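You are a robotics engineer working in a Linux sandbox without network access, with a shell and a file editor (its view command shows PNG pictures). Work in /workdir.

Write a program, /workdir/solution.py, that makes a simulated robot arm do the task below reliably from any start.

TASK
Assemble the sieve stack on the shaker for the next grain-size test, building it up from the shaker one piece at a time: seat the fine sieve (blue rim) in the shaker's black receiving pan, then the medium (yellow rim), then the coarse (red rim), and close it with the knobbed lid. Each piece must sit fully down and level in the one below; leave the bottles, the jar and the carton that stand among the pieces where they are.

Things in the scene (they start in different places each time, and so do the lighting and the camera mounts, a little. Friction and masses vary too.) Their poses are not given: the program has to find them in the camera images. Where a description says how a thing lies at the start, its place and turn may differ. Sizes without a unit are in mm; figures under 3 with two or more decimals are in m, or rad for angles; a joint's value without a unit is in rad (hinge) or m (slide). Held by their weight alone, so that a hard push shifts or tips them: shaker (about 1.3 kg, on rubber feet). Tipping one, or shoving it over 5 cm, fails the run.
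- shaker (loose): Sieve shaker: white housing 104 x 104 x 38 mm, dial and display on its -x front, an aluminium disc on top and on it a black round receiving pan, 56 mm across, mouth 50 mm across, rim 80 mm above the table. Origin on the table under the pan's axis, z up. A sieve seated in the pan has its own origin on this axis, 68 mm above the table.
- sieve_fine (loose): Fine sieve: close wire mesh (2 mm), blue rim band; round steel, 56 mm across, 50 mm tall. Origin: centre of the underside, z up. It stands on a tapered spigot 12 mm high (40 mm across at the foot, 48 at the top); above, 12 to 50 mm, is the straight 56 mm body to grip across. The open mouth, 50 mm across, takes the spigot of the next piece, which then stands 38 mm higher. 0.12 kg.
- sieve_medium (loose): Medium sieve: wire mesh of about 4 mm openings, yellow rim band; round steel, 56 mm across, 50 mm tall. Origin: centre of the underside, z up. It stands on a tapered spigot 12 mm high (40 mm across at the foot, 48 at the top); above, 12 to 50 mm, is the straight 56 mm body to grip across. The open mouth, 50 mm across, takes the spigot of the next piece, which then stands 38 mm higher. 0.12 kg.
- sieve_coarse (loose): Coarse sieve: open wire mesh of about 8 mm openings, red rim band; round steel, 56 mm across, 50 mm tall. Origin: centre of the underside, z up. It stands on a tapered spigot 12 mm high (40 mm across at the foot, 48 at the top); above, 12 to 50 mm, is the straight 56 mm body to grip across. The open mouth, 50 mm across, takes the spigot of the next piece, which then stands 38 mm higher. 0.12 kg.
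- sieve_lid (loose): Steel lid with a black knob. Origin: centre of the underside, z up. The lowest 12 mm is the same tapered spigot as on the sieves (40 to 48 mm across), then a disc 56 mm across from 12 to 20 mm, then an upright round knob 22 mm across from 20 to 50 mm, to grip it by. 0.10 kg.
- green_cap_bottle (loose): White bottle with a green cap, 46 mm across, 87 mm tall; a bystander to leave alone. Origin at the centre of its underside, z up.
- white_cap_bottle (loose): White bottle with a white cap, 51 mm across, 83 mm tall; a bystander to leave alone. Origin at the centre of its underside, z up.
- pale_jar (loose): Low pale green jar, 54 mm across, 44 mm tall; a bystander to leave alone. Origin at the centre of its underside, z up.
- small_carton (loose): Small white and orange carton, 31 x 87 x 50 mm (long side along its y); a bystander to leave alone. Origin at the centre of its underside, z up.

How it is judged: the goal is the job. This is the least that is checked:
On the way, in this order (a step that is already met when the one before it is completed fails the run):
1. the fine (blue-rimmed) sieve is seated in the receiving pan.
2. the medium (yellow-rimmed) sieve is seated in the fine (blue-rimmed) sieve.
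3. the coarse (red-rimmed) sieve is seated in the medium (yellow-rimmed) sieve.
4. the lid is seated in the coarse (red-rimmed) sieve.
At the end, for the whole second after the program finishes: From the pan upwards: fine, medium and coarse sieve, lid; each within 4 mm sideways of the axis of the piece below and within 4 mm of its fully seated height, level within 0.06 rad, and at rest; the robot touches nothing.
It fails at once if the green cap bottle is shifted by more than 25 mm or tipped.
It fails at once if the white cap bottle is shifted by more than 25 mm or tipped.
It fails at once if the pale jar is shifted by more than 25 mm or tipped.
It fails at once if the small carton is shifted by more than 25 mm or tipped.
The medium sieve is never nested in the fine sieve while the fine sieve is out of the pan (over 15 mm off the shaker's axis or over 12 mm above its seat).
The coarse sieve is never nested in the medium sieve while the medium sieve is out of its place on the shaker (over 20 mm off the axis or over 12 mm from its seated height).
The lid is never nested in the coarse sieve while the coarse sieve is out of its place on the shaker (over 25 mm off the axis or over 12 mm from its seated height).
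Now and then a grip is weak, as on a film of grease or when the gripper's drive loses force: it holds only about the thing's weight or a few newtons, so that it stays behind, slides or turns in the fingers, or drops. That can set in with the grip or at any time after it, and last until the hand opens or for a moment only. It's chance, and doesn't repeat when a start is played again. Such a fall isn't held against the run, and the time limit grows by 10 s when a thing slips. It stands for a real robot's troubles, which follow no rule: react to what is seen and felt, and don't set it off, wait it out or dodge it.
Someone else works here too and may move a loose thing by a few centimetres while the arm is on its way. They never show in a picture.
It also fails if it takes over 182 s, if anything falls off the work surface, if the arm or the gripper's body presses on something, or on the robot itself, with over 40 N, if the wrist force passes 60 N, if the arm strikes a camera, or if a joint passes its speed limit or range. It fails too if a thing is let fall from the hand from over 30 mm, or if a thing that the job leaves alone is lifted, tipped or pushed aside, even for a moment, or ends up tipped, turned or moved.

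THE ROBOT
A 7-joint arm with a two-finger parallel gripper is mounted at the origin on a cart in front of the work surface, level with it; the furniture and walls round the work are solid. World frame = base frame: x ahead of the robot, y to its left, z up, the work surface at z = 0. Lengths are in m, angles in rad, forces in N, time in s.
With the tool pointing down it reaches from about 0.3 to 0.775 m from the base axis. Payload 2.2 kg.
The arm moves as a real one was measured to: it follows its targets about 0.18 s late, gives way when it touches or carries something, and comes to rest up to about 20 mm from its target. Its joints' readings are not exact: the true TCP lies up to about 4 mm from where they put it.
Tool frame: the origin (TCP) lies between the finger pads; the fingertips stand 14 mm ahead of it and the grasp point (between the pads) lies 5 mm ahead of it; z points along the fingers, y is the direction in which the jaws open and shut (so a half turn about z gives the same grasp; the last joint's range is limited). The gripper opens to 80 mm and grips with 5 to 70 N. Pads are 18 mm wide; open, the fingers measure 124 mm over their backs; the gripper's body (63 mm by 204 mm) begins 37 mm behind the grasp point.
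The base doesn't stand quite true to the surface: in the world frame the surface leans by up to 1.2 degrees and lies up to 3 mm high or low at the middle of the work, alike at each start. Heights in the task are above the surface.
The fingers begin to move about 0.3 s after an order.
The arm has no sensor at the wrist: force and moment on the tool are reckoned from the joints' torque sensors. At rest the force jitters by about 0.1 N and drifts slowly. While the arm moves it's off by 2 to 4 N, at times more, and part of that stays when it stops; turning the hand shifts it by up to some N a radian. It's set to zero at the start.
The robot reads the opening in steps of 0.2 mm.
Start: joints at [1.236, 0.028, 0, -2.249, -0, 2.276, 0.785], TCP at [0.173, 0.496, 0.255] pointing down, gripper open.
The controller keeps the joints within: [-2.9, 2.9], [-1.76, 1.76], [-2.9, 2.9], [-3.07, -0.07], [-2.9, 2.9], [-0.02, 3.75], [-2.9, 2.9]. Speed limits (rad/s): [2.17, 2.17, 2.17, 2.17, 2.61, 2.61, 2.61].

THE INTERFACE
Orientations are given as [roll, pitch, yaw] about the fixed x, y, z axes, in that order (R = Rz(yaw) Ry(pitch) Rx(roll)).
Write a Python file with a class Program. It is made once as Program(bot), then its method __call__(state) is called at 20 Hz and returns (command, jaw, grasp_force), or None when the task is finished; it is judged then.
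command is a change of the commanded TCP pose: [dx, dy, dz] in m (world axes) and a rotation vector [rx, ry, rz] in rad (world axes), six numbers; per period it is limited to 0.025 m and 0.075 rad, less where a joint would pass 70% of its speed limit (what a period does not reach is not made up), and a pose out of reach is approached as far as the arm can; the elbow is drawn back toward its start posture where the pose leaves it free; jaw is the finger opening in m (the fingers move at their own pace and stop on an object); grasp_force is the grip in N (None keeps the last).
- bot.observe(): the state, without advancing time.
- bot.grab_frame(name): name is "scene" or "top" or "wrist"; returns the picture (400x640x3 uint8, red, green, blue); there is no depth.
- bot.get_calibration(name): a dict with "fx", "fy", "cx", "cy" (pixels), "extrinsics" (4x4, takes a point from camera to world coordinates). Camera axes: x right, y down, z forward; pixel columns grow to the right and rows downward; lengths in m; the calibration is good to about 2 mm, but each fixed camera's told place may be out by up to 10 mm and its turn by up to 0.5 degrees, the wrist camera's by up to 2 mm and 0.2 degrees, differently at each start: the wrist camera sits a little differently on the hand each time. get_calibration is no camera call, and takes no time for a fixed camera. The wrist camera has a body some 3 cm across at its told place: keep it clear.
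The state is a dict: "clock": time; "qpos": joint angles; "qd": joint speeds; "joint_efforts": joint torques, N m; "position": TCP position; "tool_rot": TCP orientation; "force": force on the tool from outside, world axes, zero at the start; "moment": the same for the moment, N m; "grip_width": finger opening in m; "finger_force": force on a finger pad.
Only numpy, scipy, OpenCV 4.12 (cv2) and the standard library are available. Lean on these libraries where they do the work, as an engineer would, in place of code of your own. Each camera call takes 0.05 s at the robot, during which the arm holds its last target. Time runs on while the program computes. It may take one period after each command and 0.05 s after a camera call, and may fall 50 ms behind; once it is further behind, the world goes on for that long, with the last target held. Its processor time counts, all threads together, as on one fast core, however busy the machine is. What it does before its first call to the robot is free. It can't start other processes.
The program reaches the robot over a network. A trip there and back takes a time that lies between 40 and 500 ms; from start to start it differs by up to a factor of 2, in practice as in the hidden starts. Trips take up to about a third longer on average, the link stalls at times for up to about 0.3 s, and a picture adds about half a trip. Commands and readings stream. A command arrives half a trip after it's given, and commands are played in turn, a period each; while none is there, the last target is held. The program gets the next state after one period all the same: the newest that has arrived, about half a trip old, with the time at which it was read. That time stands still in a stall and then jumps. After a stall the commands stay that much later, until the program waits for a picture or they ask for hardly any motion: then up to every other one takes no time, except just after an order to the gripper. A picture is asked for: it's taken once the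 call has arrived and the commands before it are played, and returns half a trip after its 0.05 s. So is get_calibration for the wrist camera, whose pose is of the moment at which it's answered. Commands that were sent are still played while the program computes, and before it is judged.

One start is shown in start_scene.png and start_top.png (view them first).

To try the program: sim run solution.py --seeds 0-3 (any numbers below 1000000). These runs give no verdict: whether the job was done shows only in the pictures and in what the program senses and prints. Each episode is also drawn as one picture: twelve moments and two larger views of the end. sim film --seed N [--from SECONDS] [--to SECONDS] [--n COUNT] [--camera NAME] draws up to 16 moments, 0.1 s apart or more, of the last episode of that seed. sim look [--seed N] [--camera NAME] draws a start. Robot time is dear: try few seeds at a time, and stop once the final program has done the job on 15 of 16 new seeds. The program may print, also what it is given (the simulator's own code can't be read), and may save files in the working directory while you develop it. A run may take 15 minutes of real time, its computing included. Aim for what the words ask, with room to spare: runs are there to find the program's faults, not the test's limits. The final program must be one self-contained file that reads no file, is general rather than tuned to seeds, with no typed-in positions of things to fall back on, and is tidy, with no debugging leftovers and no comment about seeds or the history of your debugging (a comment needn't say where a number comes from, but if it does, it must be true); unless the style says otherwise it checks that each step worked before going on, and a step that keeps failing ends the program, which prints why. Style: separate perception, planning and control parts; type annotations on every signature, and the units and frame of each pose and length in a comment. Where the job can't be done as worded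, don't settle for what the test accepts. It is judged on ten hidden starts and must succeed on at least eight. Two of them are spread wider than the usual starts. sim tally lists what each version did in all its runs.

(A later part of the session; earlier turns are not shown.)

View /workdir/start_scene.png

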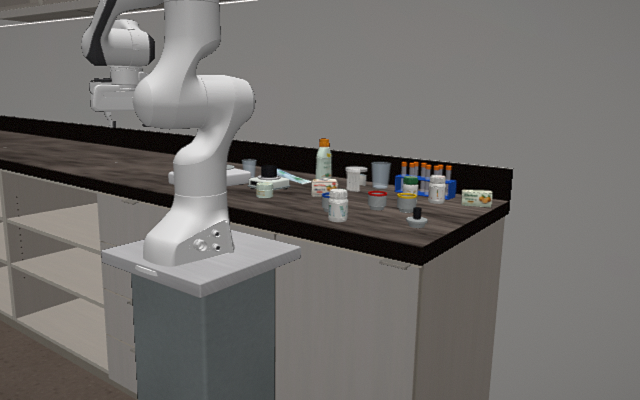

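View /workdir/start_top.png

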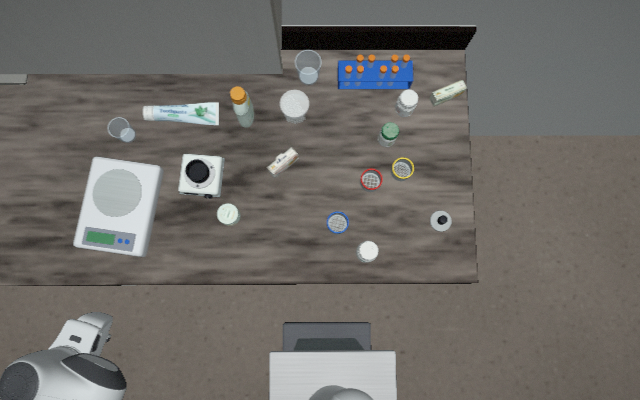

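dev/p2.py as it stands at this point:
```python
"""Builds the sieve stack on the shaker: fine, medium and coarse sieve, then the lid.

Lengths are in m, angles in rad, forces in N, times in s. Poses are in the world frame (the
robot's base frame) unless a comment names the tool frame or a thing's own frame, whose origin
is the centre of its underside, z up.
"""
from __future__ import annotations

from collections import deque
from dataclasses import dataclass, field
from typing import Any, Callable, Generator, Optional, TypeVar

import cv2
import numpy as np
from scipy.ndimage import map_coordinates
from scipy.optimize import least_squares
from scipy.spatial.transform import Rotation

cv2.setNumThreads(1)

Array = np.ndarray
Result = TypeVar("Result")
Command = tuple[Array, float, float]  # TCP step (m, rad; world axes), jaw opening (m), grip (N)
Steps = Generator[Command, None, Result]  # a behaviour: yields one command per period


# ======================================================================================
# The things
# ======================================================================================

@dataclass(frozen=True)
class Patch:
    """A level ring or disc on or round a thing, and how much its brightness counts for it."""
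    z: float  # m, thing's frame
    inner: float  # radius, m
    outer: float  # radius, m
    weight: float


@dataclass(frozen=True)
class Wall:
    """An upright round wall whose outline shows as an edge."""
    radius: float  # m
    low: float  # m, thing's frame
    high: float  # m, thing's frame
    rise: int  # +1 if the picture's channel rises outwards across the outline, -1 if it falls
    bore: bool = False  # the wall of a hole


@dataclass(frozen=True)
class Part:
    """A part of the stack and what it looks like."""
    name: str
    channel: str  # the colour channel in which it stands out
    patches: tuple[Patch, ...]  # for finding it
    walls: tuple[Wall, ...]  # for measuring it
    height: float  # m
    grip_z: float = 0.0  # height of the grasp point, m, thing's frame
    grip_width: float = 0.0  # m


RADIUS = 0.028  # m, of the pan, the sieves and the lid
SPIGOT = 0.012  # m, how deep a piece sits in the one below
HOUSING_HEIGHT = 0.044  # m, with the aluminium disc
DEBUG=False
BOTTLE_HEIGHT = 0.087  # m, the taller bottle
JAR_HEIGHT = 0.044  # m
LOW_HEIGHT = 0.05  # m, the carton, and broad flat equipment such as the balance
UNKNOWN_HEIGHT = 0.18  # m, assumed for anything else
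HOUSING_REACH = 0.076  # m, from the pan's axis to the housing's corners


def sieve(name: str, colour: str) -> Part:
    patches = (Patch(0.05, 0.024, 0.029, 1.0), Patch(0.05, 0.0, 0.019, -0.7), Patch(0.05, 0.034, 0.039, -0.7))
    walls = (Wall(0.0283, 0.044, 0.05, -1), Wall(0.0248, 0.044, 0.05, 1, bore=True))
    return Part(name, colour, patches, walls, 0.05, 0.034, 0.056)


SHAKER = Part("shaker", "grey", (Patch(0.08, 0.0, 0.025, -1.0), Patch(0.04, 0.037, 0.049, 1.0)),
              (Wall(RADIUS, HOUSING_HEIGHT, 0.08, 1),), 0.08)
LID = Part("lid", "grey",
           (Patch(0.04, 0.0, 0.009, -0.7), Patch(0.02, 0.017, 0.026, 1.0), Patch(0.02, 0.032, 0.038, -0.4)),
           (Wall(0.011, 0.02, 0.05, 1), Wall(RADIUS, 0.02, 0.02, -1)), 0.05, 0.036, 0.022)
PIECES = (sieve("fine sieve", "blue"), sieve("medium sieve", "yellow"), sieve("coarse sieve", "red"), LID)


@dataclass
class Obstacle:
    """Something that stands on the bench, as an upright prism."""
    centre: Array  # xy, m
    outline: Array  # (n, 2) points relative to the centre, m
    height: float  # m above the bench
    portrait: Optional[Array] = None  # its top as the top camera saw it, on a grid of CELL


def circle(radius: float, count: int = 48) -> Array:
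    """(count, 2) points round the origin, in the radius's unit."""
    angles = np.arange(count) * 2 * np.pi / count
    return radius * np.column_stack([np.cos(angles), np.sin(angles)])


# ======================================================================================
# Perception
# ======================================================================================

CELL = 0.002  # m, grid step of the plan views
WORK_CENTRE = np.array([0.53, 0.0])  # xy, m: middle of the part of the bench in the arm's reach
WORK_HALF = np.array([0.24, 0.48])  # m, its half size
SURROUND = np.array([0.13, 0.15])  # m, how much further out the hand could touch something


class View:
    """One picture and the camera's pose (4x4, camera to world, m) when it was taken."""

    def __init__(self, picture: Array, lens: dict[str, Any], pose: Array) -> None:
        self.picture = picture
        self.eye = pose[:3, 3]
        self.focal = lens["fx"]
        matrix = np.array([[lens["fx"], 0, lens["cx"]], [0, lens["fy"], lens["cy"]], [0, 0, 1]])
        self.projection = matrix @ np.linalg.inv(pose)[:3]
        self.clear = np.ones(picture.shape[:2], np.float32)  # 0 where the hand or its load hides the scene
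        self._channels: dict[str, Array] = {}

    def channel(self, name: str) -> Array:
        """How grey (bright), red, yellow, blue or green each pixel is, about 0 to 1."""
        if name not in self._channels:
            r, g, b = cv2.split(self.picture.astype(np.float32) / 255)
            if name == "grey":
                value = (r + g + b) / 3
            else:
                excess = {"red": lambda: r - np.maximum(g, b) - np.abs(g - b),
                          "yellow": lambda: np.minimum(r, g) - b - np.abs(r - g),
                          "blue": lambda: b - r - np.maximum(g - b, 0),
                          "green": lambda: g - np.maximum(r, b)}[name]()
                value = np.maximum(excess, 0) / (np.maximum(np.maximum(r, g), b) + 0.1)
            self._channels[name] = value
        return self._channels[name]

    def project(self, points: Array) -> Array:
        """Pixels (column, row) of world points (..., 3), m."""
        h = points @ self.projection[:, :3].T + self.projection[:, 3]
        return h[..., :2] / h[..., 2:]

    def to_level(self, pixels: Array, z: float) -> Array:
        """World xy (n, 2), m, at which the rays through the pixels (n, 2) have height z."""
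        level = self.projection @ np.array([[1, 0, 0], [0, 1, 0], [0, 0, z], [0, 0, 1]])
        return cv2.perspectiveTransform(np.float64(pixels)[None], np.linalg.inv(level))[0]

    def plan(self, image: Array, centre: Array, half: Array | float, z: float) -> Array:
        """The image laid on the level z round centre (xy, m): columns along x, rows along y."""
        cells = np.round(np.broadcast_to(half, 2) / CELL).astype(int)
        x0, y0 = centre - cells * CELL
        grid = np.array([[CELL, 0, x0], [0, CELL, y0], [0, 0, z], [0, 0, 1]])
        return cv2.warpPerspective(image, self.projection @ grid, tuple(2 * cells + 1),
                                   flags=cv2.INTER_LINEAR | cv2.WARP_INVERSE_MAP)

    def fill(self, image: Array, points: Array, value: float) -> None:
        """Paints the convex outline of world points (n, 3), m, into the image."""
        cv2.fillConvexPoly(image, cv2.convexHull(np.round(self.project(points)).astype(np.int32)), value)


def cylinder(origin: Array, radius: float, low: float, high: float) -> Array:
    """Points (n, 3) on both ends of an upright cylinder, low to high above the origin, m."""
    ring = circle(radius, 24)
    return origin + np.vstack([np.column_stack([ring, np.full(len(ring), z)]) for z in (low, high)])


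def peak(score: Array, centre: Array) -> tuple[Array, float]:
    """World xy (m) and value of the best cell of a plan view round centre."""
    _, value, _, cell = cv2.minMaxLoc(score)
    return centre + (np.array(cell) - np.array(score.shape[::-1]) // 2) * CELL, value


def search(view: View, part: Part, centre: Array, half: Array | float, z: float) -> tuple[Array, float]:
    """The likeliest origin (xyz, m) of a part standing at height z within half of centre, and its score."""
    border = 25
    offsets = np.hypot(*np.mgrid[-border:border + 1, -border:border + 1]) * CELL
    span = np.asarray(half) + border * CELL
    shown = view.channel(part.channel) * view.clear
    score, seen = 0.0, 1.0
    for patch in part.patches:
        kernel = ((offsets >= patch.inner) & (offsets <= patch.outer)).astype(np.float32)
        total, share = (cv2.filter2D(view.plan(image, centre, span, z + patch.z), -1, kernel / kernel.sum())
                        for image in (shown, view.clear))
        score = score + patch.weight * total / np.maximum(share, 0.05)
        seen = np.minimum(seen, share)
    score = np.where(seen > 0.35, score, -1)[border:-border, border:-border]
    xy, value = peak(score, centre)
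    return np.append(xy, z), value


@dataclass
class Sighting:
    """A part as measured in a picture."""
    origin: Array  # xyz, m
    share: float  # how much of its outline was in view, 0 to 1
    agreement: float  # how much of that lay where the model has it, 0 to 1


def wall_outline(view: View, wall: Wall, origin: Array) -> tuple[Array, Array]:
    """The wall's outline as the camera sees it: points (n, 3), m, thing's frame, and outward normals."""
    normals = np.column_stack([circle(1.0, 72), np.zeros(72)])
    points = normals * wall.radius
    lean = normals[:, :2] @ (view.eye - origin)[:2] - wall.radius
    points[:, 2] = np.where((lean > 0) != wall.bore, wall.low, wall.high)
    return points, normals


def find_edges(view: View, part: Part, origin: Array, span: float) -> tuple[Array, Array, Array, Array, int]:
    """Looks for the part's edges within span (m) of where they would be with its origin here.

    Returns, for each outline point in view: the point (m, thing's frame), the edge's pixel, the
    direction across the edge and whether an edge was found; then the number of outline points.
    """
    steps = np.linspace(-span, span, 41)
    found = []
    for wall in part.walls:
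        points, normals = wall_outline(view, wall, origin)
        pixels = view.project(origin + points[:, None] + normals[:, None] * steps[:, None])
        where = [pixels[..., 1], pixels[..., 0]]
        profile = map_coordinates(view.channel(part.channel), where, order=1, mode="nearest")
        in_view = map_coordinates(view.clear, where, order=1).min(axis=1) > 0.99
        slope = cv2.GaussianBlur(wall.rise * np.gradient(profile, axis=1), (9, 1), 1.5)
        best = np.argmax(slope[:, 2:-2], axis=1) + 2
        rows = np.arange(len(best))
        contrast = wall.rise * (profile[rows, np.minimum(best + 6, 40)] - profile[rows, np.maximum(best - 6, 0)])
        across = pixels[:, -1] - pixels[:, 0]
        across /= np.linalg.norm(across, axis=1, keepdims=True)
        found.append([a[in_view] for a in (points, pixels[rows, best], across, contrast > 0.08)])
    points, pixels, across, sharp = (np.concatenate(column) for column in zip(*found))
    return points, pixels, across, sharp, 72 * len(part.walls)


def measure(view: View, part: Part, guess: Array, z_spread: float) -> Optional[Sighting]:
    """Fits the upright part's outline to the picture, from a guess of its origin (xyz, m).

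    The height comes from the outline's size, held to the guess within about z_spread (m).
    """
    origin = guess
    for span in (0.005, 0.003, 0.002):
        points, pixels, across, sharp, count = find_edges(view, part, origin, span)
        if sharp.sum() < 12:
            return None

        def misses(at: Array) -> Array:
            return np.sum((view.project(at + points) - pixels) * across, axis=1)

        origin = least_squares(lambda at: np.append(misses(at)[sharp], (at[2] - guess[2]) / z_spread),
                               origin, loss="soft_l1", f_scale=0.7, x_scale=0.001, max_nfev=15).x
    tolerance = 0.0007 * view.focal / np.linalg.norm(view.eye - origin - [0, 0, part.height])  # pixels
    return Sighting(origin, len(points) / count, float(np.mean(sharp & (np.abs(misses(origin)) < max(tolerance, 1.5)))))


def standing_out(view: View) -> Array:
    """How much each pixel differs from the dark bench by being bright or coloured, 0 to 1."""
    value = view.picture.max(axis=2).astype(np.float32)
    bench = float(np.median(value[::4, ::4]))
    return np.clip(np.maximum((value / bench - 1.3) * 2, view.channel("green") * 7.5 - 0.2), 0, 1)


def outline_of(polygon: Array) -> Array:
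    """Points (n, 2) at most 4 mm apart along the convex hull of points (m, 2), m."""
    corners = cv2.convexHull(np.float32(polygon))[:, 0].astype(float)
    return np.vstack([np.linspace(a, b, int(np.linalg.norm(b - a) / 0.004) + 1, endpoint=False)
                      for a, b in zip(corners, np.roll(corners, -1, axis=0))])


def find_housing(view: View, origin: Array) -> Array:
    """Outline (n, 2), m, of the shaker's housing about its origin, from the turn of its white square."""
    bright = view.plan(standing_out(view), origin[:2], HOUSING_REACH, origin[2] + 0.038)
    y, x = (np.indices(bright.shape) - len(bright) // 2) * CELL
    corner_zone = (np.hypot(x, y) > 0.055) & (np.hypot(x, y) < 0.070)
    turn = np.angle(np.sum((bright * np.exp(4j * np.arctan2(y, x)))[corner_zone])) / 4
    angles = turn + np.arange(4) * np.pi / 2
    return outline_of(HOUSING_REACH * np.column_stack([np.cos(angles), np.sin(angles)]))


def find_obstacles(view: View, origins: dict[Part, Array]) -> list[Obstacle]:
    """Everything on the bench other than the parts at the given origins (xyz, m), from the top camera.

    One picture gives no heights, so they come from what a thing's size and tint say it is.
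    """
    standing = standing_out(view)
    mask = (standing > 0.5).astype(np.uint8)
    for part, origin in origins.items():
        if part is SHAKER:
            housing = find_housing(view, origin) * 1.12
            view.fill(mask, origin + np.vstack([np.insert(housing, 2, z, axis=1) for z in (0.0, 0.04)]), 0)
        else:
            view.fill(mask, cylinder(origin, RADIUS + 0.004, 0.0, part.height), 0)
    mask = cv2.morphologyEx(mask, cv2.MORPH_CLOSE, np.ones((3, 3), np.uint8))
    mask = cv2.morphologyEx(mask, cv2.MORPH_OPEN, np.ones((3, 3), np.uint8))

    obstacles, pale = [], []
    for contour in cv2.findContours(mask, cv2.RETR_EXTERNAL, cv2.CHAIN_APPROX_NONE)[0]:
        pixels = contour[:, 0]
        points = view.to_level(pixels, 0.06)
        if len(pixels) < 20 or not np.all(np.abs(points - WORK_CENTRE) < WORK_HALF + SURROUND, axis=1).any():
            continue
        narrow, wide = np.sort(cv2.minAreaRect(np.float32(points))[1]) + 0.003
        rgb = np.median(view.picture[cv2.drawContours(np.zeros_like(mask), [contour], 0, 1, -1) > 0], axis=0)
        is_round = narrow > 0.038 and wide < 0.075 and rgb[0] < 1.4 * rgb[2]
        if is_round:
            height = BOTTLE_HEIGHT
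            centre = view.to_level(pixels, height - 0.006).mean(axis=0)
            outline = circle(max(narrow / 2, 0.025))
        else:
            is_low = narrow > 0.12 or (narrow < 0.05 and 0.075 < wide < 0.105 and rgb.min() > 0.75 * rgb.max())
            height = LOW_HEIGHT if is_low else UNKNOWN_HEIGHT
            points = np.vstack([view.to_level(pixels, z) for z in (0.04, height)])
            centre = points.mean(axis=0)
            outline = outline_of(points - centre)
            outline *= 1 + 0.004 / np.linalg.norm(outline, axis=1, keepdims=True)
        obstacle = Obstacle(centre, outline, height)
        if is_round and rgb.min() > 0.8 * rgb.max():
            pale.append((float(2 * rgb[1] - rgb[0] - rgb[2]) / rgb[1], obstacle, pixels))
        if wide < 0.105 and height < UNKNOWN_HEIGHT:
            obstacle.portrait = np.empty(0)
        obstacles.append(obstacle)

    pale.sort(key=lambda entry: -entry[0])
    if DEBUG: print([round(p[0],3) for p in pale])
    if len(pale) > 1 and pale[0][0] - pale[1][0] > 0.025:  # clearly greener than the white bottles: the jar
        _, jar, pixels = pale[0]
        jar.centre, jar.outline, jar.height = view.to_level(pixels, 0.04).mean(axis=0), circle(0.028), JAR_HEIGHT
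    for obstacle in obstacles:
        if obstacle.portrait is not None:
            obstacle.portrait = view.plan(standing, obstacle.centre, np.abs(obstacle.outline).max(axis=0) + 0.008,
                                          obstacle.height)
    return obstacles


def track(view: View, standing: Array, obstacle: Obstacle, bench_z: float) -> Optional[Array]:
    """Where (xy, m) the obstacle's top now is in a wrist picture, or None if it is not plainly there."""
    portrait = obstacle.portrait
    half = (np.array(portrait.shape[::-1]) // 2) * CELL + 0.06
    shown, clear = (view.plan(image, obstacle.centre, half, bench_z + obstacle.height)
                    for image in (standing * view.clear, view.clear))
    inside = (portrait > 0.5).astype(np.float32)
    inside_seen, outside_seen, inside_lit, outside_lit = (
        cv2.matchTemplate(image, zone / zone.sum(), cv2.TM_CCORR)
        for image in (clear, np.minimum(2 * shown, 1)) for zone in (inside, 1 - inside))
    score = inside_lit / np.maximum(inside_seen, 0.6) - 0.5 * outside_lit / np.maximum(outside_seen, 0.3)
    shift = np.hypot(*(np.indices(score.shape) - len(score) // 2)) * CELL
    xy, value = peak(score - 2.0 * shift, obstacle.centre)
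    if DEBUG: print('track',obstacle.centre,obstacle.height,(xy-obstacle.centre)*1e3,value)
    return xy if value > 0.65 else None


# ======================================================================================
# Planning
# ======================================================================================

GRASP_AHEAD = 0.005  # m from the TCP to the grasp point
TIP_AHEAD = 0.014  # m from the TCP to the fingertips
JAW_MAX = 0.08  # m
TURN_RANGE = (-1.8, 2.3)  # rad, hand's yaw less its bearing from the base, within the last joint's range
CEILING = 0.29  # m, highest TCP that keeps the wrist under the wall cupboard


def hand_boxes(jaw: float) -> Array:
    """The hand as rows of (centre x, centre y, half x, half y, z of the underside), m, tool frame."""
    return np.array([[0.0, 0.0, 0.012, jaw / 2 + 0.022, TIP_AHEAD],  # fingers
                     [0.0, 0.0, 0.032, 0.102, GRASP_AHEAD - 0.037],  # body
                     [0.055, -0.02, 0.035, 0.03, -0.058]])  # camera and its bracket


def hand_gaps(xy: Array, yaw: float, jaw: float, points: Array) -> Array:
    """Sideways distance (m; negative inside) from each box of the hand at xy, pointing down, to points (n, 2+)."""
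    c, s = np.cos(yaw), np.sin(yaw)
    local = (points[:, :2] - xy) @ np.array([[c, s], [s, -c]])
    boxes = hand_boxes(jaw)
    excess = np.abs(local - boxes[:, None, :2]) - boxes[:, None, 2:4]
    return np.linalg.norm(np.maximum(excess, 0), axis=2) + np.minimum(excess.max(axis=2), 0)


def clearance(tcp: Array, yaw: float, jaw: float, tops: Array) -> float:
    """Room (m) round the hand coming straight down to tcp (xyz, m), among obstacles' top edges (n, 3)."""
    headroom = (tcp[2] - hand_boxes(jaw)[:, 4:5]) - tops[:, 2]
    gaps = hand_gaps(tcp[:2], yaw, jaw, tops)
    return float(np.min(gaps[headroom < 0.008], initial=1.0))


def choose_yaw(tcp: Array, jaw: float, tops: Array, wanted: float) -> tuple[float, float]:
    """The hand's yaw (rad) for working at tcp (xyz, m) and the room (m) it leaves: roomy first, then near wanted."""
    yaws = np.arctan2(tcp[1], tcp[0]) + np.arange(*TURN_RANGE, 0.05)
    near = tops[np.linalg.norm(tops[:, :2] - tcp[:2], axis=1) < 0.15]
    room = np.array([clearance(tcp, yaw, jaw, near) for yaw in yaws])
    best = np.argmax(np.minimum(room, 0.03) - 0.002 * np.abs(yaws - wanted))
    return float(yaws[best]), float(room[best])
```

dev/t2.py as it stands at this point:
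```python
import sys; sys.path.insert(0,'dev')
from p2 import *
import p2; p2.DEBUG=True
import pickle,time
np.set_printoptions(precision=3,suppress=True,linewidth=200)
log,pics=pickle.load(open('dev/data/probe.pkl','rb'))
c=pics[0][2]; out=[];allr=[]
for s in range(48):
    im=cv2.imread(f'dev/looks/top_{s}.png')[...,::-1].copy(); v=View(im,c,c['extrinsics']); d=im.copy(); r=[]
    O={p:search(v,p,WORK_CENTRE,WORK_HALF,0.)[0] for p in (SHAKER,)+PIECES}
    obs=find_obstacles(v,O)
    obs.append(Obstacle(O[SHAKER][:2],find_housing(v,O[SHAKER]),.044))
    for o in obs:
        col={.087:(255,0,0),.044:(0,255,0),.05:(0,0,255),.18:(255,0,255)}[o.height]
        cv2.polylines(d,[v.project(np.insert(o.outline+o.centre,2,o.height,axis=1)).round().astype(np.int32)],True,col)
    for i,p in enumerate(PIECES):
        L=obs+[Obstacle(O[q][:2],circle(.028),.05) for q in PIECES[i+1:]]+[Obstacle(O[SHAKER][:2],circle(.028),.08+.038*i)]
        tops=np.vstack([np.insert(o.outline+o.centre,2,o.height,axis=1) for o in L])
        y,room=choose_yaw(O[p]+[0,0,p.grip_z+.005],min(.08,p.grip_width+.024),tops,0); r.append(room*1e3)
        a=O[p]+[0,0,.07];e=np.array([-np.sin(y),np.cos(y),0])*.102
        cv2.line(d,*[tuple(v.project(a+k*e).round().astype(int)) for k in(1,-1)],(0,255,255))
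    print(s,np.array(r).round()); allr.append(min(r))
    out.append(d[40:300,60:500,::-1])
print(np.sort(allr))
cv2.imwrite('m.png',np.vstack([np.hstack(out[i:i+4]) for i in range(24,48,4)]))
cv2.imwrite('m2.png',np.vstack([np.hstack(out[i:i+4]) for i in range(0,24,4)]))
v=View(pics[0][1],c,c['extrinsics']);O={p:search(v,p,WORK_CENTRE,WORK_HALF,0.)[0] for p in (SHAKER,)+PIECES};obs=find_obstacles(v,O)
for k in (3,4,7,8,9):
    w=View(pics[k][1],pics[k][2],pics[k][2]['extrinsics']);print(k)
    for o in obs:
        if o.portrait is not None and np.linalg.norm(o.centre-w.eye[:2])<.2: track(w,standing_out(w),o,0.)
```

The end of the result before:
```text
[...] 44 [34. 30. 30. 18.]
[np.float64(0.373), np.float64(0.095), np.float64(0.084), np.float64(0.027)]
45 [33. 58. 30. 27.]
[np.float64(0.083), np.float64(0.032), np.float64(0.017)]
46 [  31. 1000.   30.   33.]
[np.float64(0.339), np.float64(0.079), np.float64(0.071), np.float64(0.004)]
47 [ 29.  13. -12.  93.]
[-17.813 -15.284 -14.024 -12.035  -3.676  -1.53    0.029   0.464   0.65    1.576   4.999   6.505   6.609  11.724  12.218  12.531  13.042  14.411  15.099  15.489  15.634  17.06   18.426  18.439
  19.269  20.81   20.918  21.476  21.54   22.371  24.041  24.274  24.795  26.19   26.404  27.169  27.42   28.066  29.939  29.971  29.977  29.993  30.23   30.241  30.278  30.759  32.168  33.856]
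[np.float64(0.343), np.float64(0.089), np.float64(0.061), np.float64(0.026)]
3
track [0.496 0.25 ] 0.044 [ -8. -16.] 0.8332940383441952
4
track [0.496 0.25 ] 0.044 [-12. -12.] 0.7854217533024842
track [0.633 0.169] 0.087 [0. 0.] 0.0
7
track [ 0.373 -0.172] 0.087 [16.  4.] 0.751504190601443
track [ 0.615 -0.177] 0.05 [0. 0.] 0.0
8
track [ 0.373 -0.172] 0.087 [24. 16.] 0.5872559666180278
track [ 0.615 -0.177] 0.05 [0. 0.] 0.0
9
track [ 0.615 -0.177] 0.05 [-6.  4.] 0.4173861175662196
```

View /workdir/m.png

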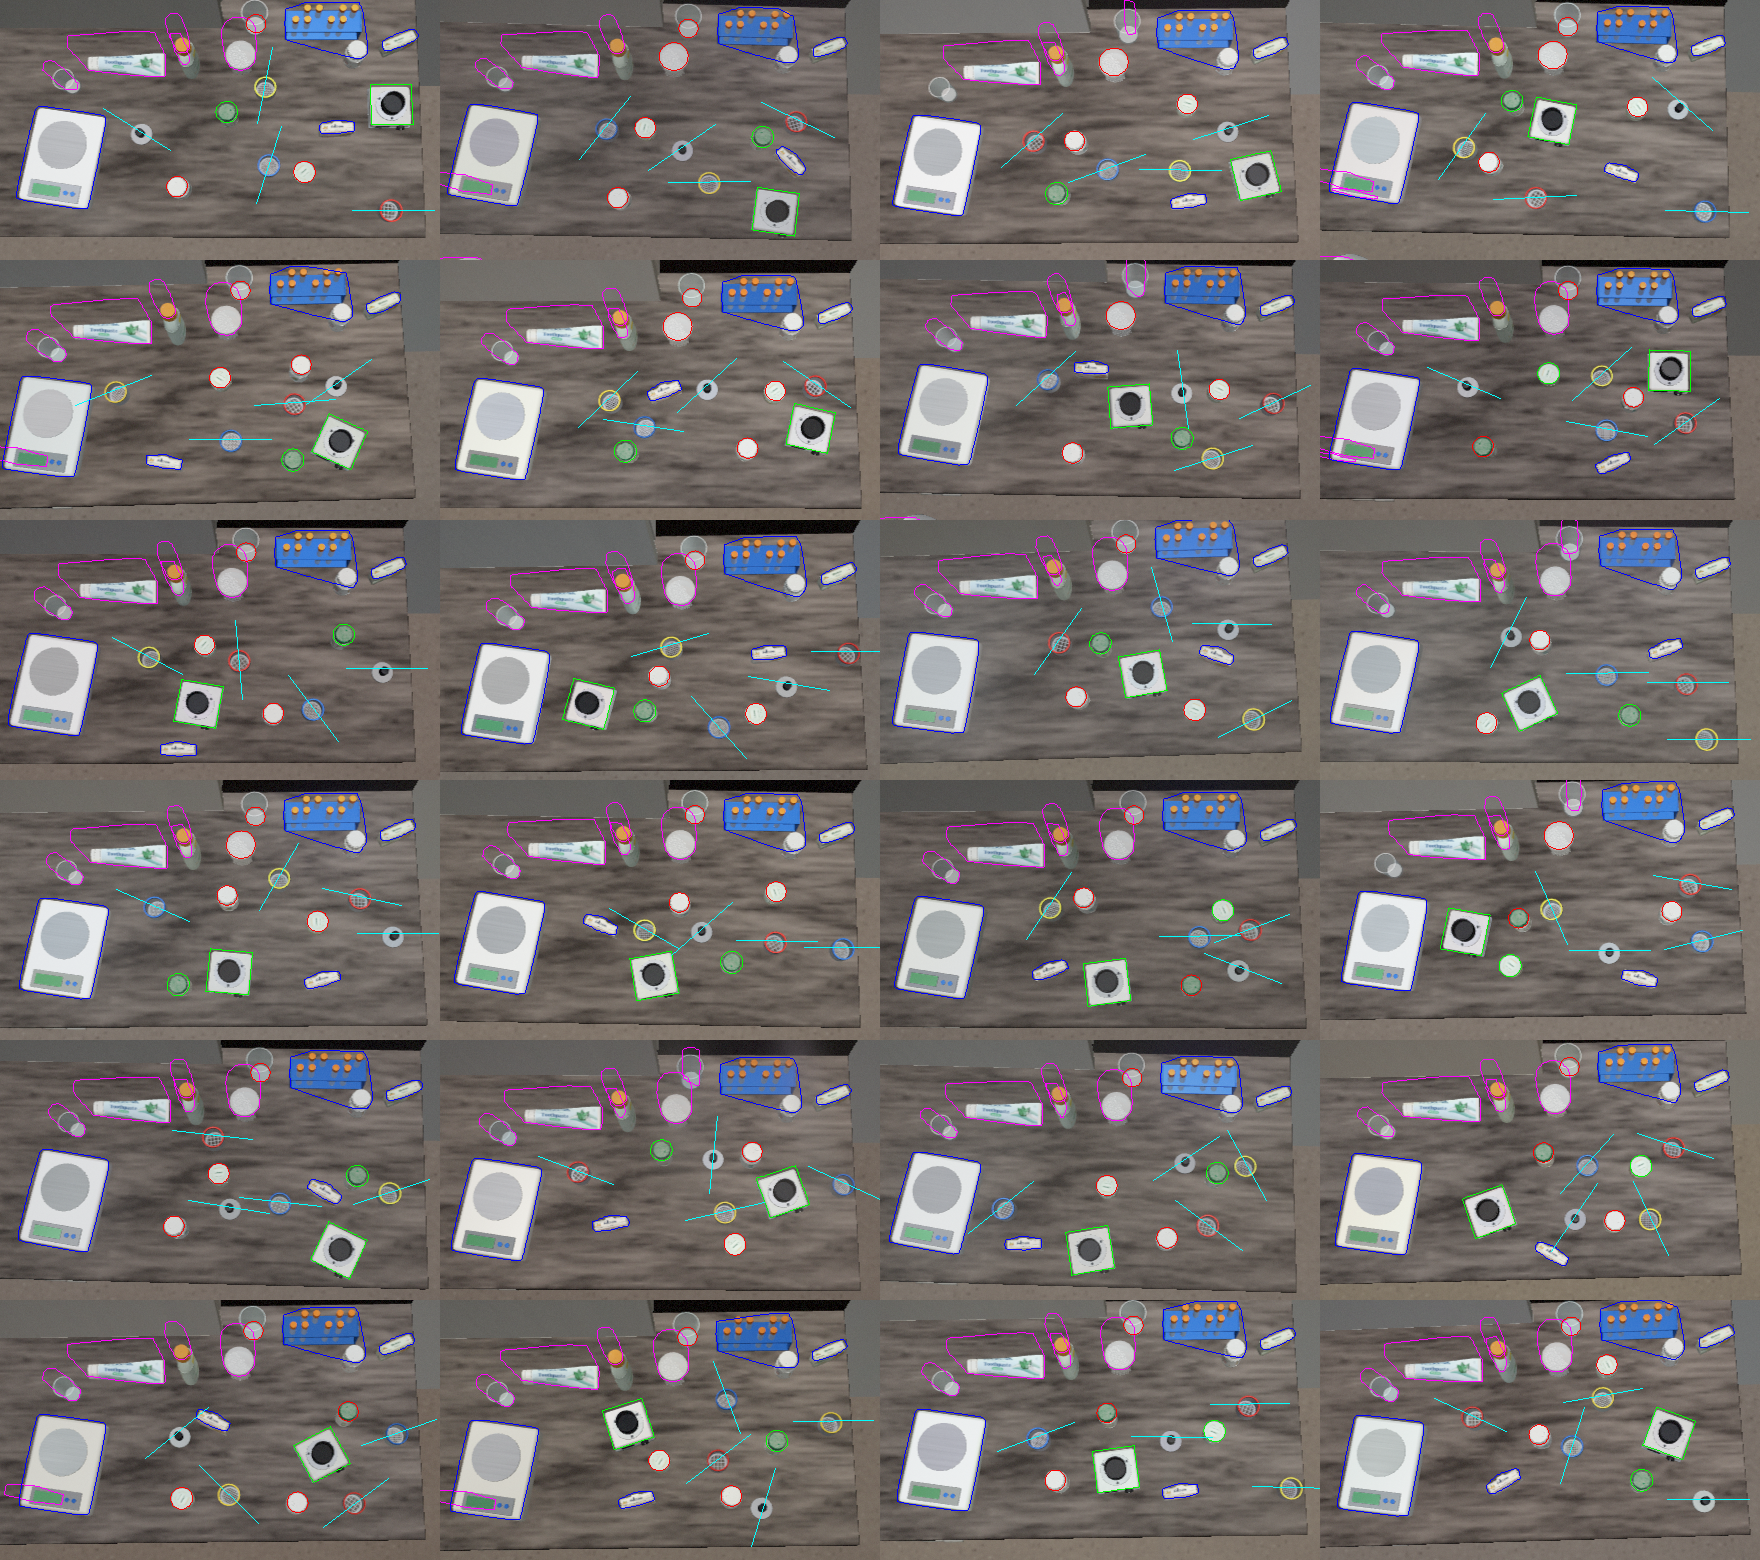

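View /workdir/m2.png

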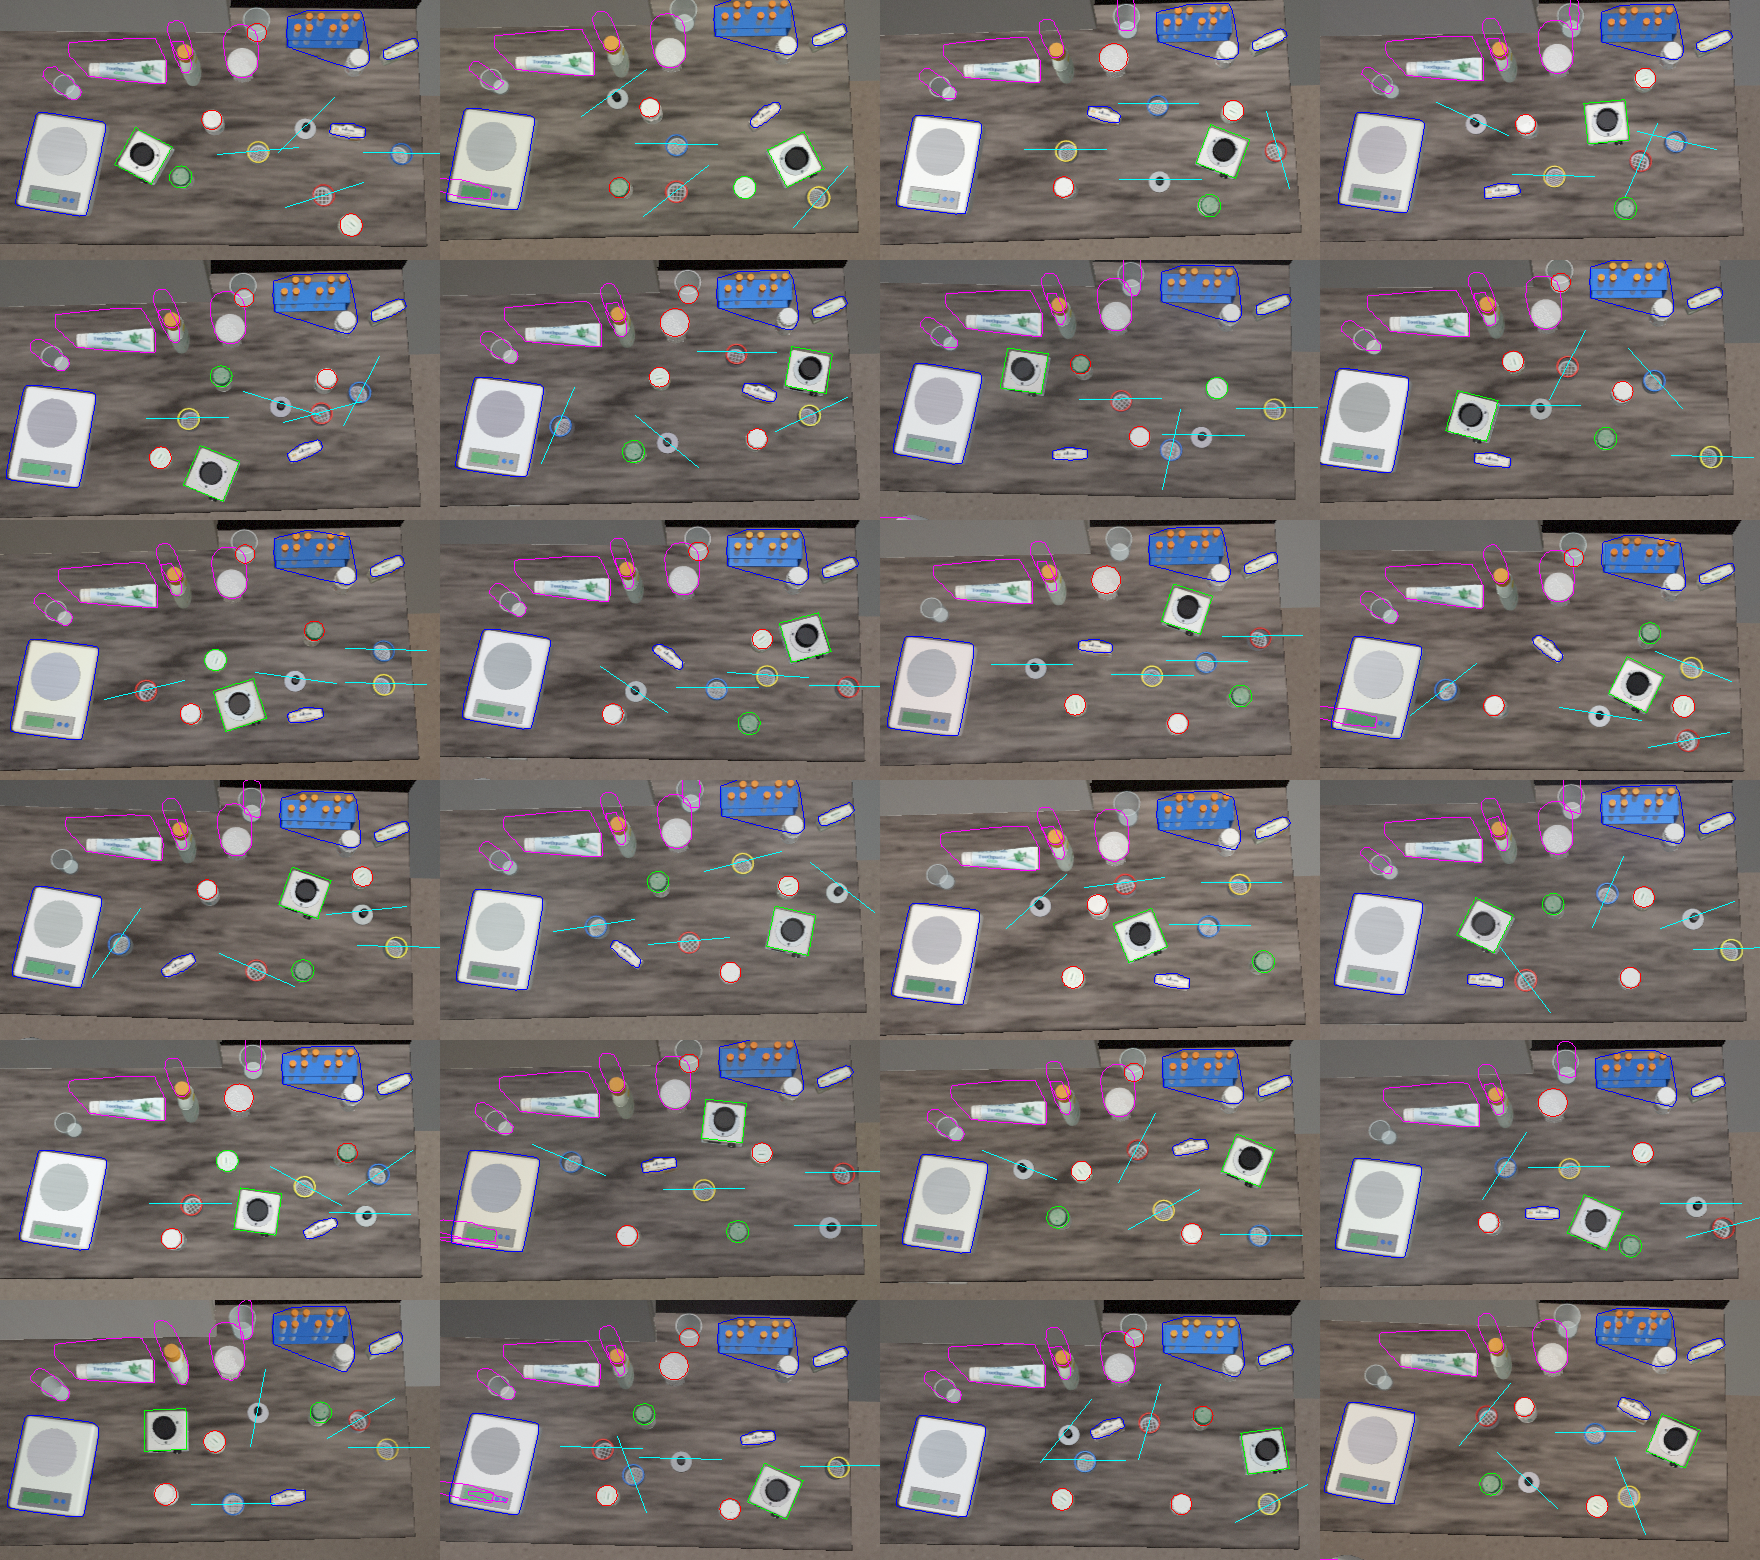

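```bash
cd /workdir; python3 - <<'E'
s=open('dev/p2.py').read()
a=s.index('    obstacles, pale = [], []'); b=s.index('# ======================================================================================\n# Planning')
s=s[:a]+'''    obstacles, white = [], []
    for contour in cv2.findContours(mask, cv2.RETR_EXTERNAL, cv2.CHAIN_APPROX_NONE)[0]:
        pixels = contour[:, 0]
        points = view.to_level(pixels, 0.06)
        distance = np.min(np.max(np.abs(points - WORK_CENTRE) - WORK_HALF, axis=1))
        if len(pixels) < 20 or distance > SURROUND:
            continue
        narrow, wide = np.sort(cv2.minAreaRect(np.float32(points))[1]) + 0.003
        rgb = np.median(view.picture[cv2.drawContours(np.zeros_like(mask), [contour], 0, 1, -1) > 0], axis=0)
        greenness = float(2 * rgb[1] - rgb[0] - rgb[2]) / rgb[1]
        is_white = rgb.min() > 0.75 * rgb.max() and greenness < 0.2
        if narrow > 0.038 and wide < 0.085 and (is_white or greenness > 0.2):  # a bottle, unless it is the jar
            centre = view.to_level(pixels, BOTTLE_HEIGHT - 0.006).mean(axis=0)
            obstacles.append(Obstacle(centre, circle(max(narrow / 2, 0.024)), BOTTLE_HEIGHT))
            if is_white and distance < 0 and narrow > 0.046:
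                white.append((greenness, obstacles[-1], pixels))
        else:
            height = LOW_HEIGHT if is_white and wide > 0.075 and not 0.07 < narrow < 0.15 else UNKNOWN_HEIGHT
            points = np.vstack([view.to_level(pixels, z) for z in (0.04, height)])
            outline = outline_of(points - points.mean(axis=0))
            outline *= 1 + 0.002 / np.linalg.norm(outline, axis=1, keepdims=True)
            obstacles.append(Obstacle(points.mean(axis=0), outline, height))

    white.sort(key=lambda entry: -entry[0])
    if DEBUG: print([round(float(p[0]),3) for p in white])
    if len(white) > 1 and white[0][0] - white[1][0] > 0.025:  # clearly greener than the white bottle: the jar
        _, jar, pixels = white[0]
        jar.centre, jar.outline, jar.height = view.to_level(pixels, 0.04).mean(axis=0), circle(0.027), JAR_HEIGHT
    return obstacles


def track(view: View, standing: Array, obstacle: Obstacle, bench_z: float) -> Optional[Array]:
    """Where (xy, m) the obstacle's top now is in a wrist picture, or None if it is not plainly there.

    The top must stand out and the bench round it must not, except where the thing's own side shows.
    """
    top_z = bench_z + obstacle.height
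    cells = int(np.abs(obstacle.outline).max() / CELL) + 5
    shrink = (view.eye[2] - top_z) / (view.eye[2] - bench_z)
    foot = obstacle.outline * shrink + (view.eye[:2] - obstacle.centre) * (1 - shrink)
    top, whole = np.zeros((2, 2 * cells + 1, 2 * cells + 1), np.float32)
    for zone, points in ((top, obstacle.outline), (whole, np.vstack([obstacle.outline, foot]))):
        cv2.fillConvexPoly(zone, cv2.convexHull(np.round(points / CELL).astype(np.int32) + cells), 1.0)
    disc = cv2.getStructuringElement(cv2.MORPH_ELLIPSE, (9, 9))
    zones = (cv2.erode(top, None), cv2.dilate(top, disc) * (1 - whole))
    top_seen, round_seen, top_lit, round_lit = (
        cv2.matchTemplate(view.plan(image, obstacle.centre, cells * CELL + 0.06, top_z), zone / zone.sum(), cv2.TM_CCORR)
        for image in (view.clear, np.minimum(2 * standing, 1) * view.clear) for zone in zones)
    score = top_lit / np.maximum(top_seen, 0.6) - 0.6 * (round_lit + np.maximum(0.4 - round_seen, 0)) / np.maximum(round_seen, 0.4)
    shift = np.hypot(*(np.indices(score.shape) - len(score) // 2)) * CELL
    xy, value = peak(score - 2.0 * shift, obstacle.centre)
    if DEBUG: print('track',obstacle.centre,obstacle.height,(xy-obstacle.centre)*1e3,value)
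    return xy if value > 0.7 else None


'''+s[b:]
s=s.replace("SURROUND = np.array([0.13, 0.15])","SURROUND = 0.13").replace("    portrait: Optional[Array] = None  # its top as the top camera saw it, on a grid of CELL\n","    confirmed: bool = False  # the wrist camera has seen it\n")
open('dev/p2.py','w').write(s)
E
sed -i 's/o.portrait is not None/o.height<.1/' dev/t2.py
python3 dev/t2.py | paste - - | cut -c1-220
```

```text
[0.089, 0.026, 0.01]	0 [47. 30. 35. 30.]
[0.106, 0.055]	1 [33. 25. 30. 23.]
[0.08, 0.005]	2 [30. 41. 31. 32.]
[0.073, 0.013, 0.0]	3 [31. 32. 25. 34.]
[0.085, 0.018, 0.015]	4 [32. 47. 19. 34.]
[0.081, 0.013, 0.01]	5 [ 30.  21. -19.  28.]
[0.075]	6 [28. 32. 31. 33.]
[0.076, 0.018]	7 [  31. 1000.   30.   44.]
[0.072, 0.004, 0.0]	8 [  48. 1000.   31.   30.]
[0.072, 0.0]	9 [35. 30. 41. 23.]
[0.086, 0.009]	10 [35. 65. 87. 79.]
[0.083, 0.013, 0.005]	11 [32. 19. 47. 32.]
[0.079, 0.0]	12 [30. 52. 30. 31.]
[0.076, 0.018]	13 [ 30. -15.  32.  51.]
[0.071, 0.013, 0.005]	14 [42. 23. 17. 29.]
[0.077, 0.013, 0.0]	15 [29. 52. 32. 69.]
[0.076, 0.014]	16 [31. 32. 33. 36.]
[0.074, 0.005]	17 [  35.   52.   95. 1000.]
[0.087, 0.021, 0.014]	18 [114.  30.  32.  30.]
[0.066, 0.0]	19 [  30.   56.   31. 1000.]
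[0.093, 0.023]	20 [34. 34. 30. 15.]
[0.075, 0.009, 0.0]	21 [21. 35. 34. 53.]
[0.078, 0.018, 0.005]	22 [35. 32. 30. 27.]
[0.088, 0.022]	23 [48. 31. 32. 30.]
[0.082]	24 [  30.   10. 1000.   41.]
[0.076]	25 [30. 49. 32. 32.]
[0.079, 0.0]	26 [34. 47. 33. 31.]
[0.081, 0.017]	27 [1000.   27.   34.   30.]
[0.084, 0.022, 0.01]	28 [31. 33. 31. 32.]
[0.078, 0.005]	29 [21. 37. 25. 30.]
[0.072]	30 [32. 31. 30. 15.]
[0.074, -0.005]	31 [30. 32. 31. 74.]
[0.075, 0.005, -0.01]	32 [32. 50. 32. 34.]
[0.081, 0.013, 0.01]	33 [  31.   28. 1000.   45.]
[0.082]	34 [ 4. 32. 30. 20.]
[0.08, 0.022, 0.01]	35 [ 51. 100.  45.  19.]
[0.086, 0.018, 0.005]	36 [  40.    8.   32. 1000.]
[0.089, 0.026, 0.01]	37 [80. 16. 32. 29.]
[0.081, 0.014, 0.005]	38 [31. 29. 31. 31.]
[0.079, 0.018]	39 [31. 29. 12. 36.]
[0.081, 0.009, 0.0]	40 [31. 31.  5. 34.]
[0.075, 0.013, 0.0]	41 [30. 30. 30. 17.]
[0.087, 0.015]	42 [31. 17. 31. 13.]
[0.074, 0.013, 0.005]	43 [31. 31. 18. 32.]
[0.083, 0.014, 0.005]	44 [30. 31. 30. 31.]
[0.095, 0.025]	45 [-3. 32. 28. 28.]
[0.083, 0.017]	46 [  54. 1000.   28.   33.]
[0.071, 0.004]	47 [29. 17. 46. 43.]
[-18.697 -15.272  -2.995   4.423   4.686   8.177   9.951  12.166  12.887  14.817  15.322  15.634  16.808  16.896  17.127  17.883  18.842  19.014  19.398  20.699  21.063  22.783  23.369  25.409	  27.112  27.402  28.026  2
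[0.089, 0.026, 0.014]	3
track [0.49  0.243] 0.087 [-4. -4.] 0.9651135485620199	4
track [0.49  0.243] 0.087 [-4.  0.] 0.9582016034126282	track [0.633 0.169] 0.087 [0. 0.] -0.6000000238418579
7	track [ 0.375 -0.179] 0.044 [-6. -4.] 0.9794445365554011
track [ 0.615 -0.177] 0.05 [0. 0.] -0.6000000238418579	8
track [ 0.375 -0.179] 0.044 [-8. -4.] 0.981208326602365	track [ 0.615 -0.177] 0.05 [0. 0.] -0.6000000238418579
9	track [ 0.615 -0.177] 0.05 [-6.  6.] 0.3825683416800049
```

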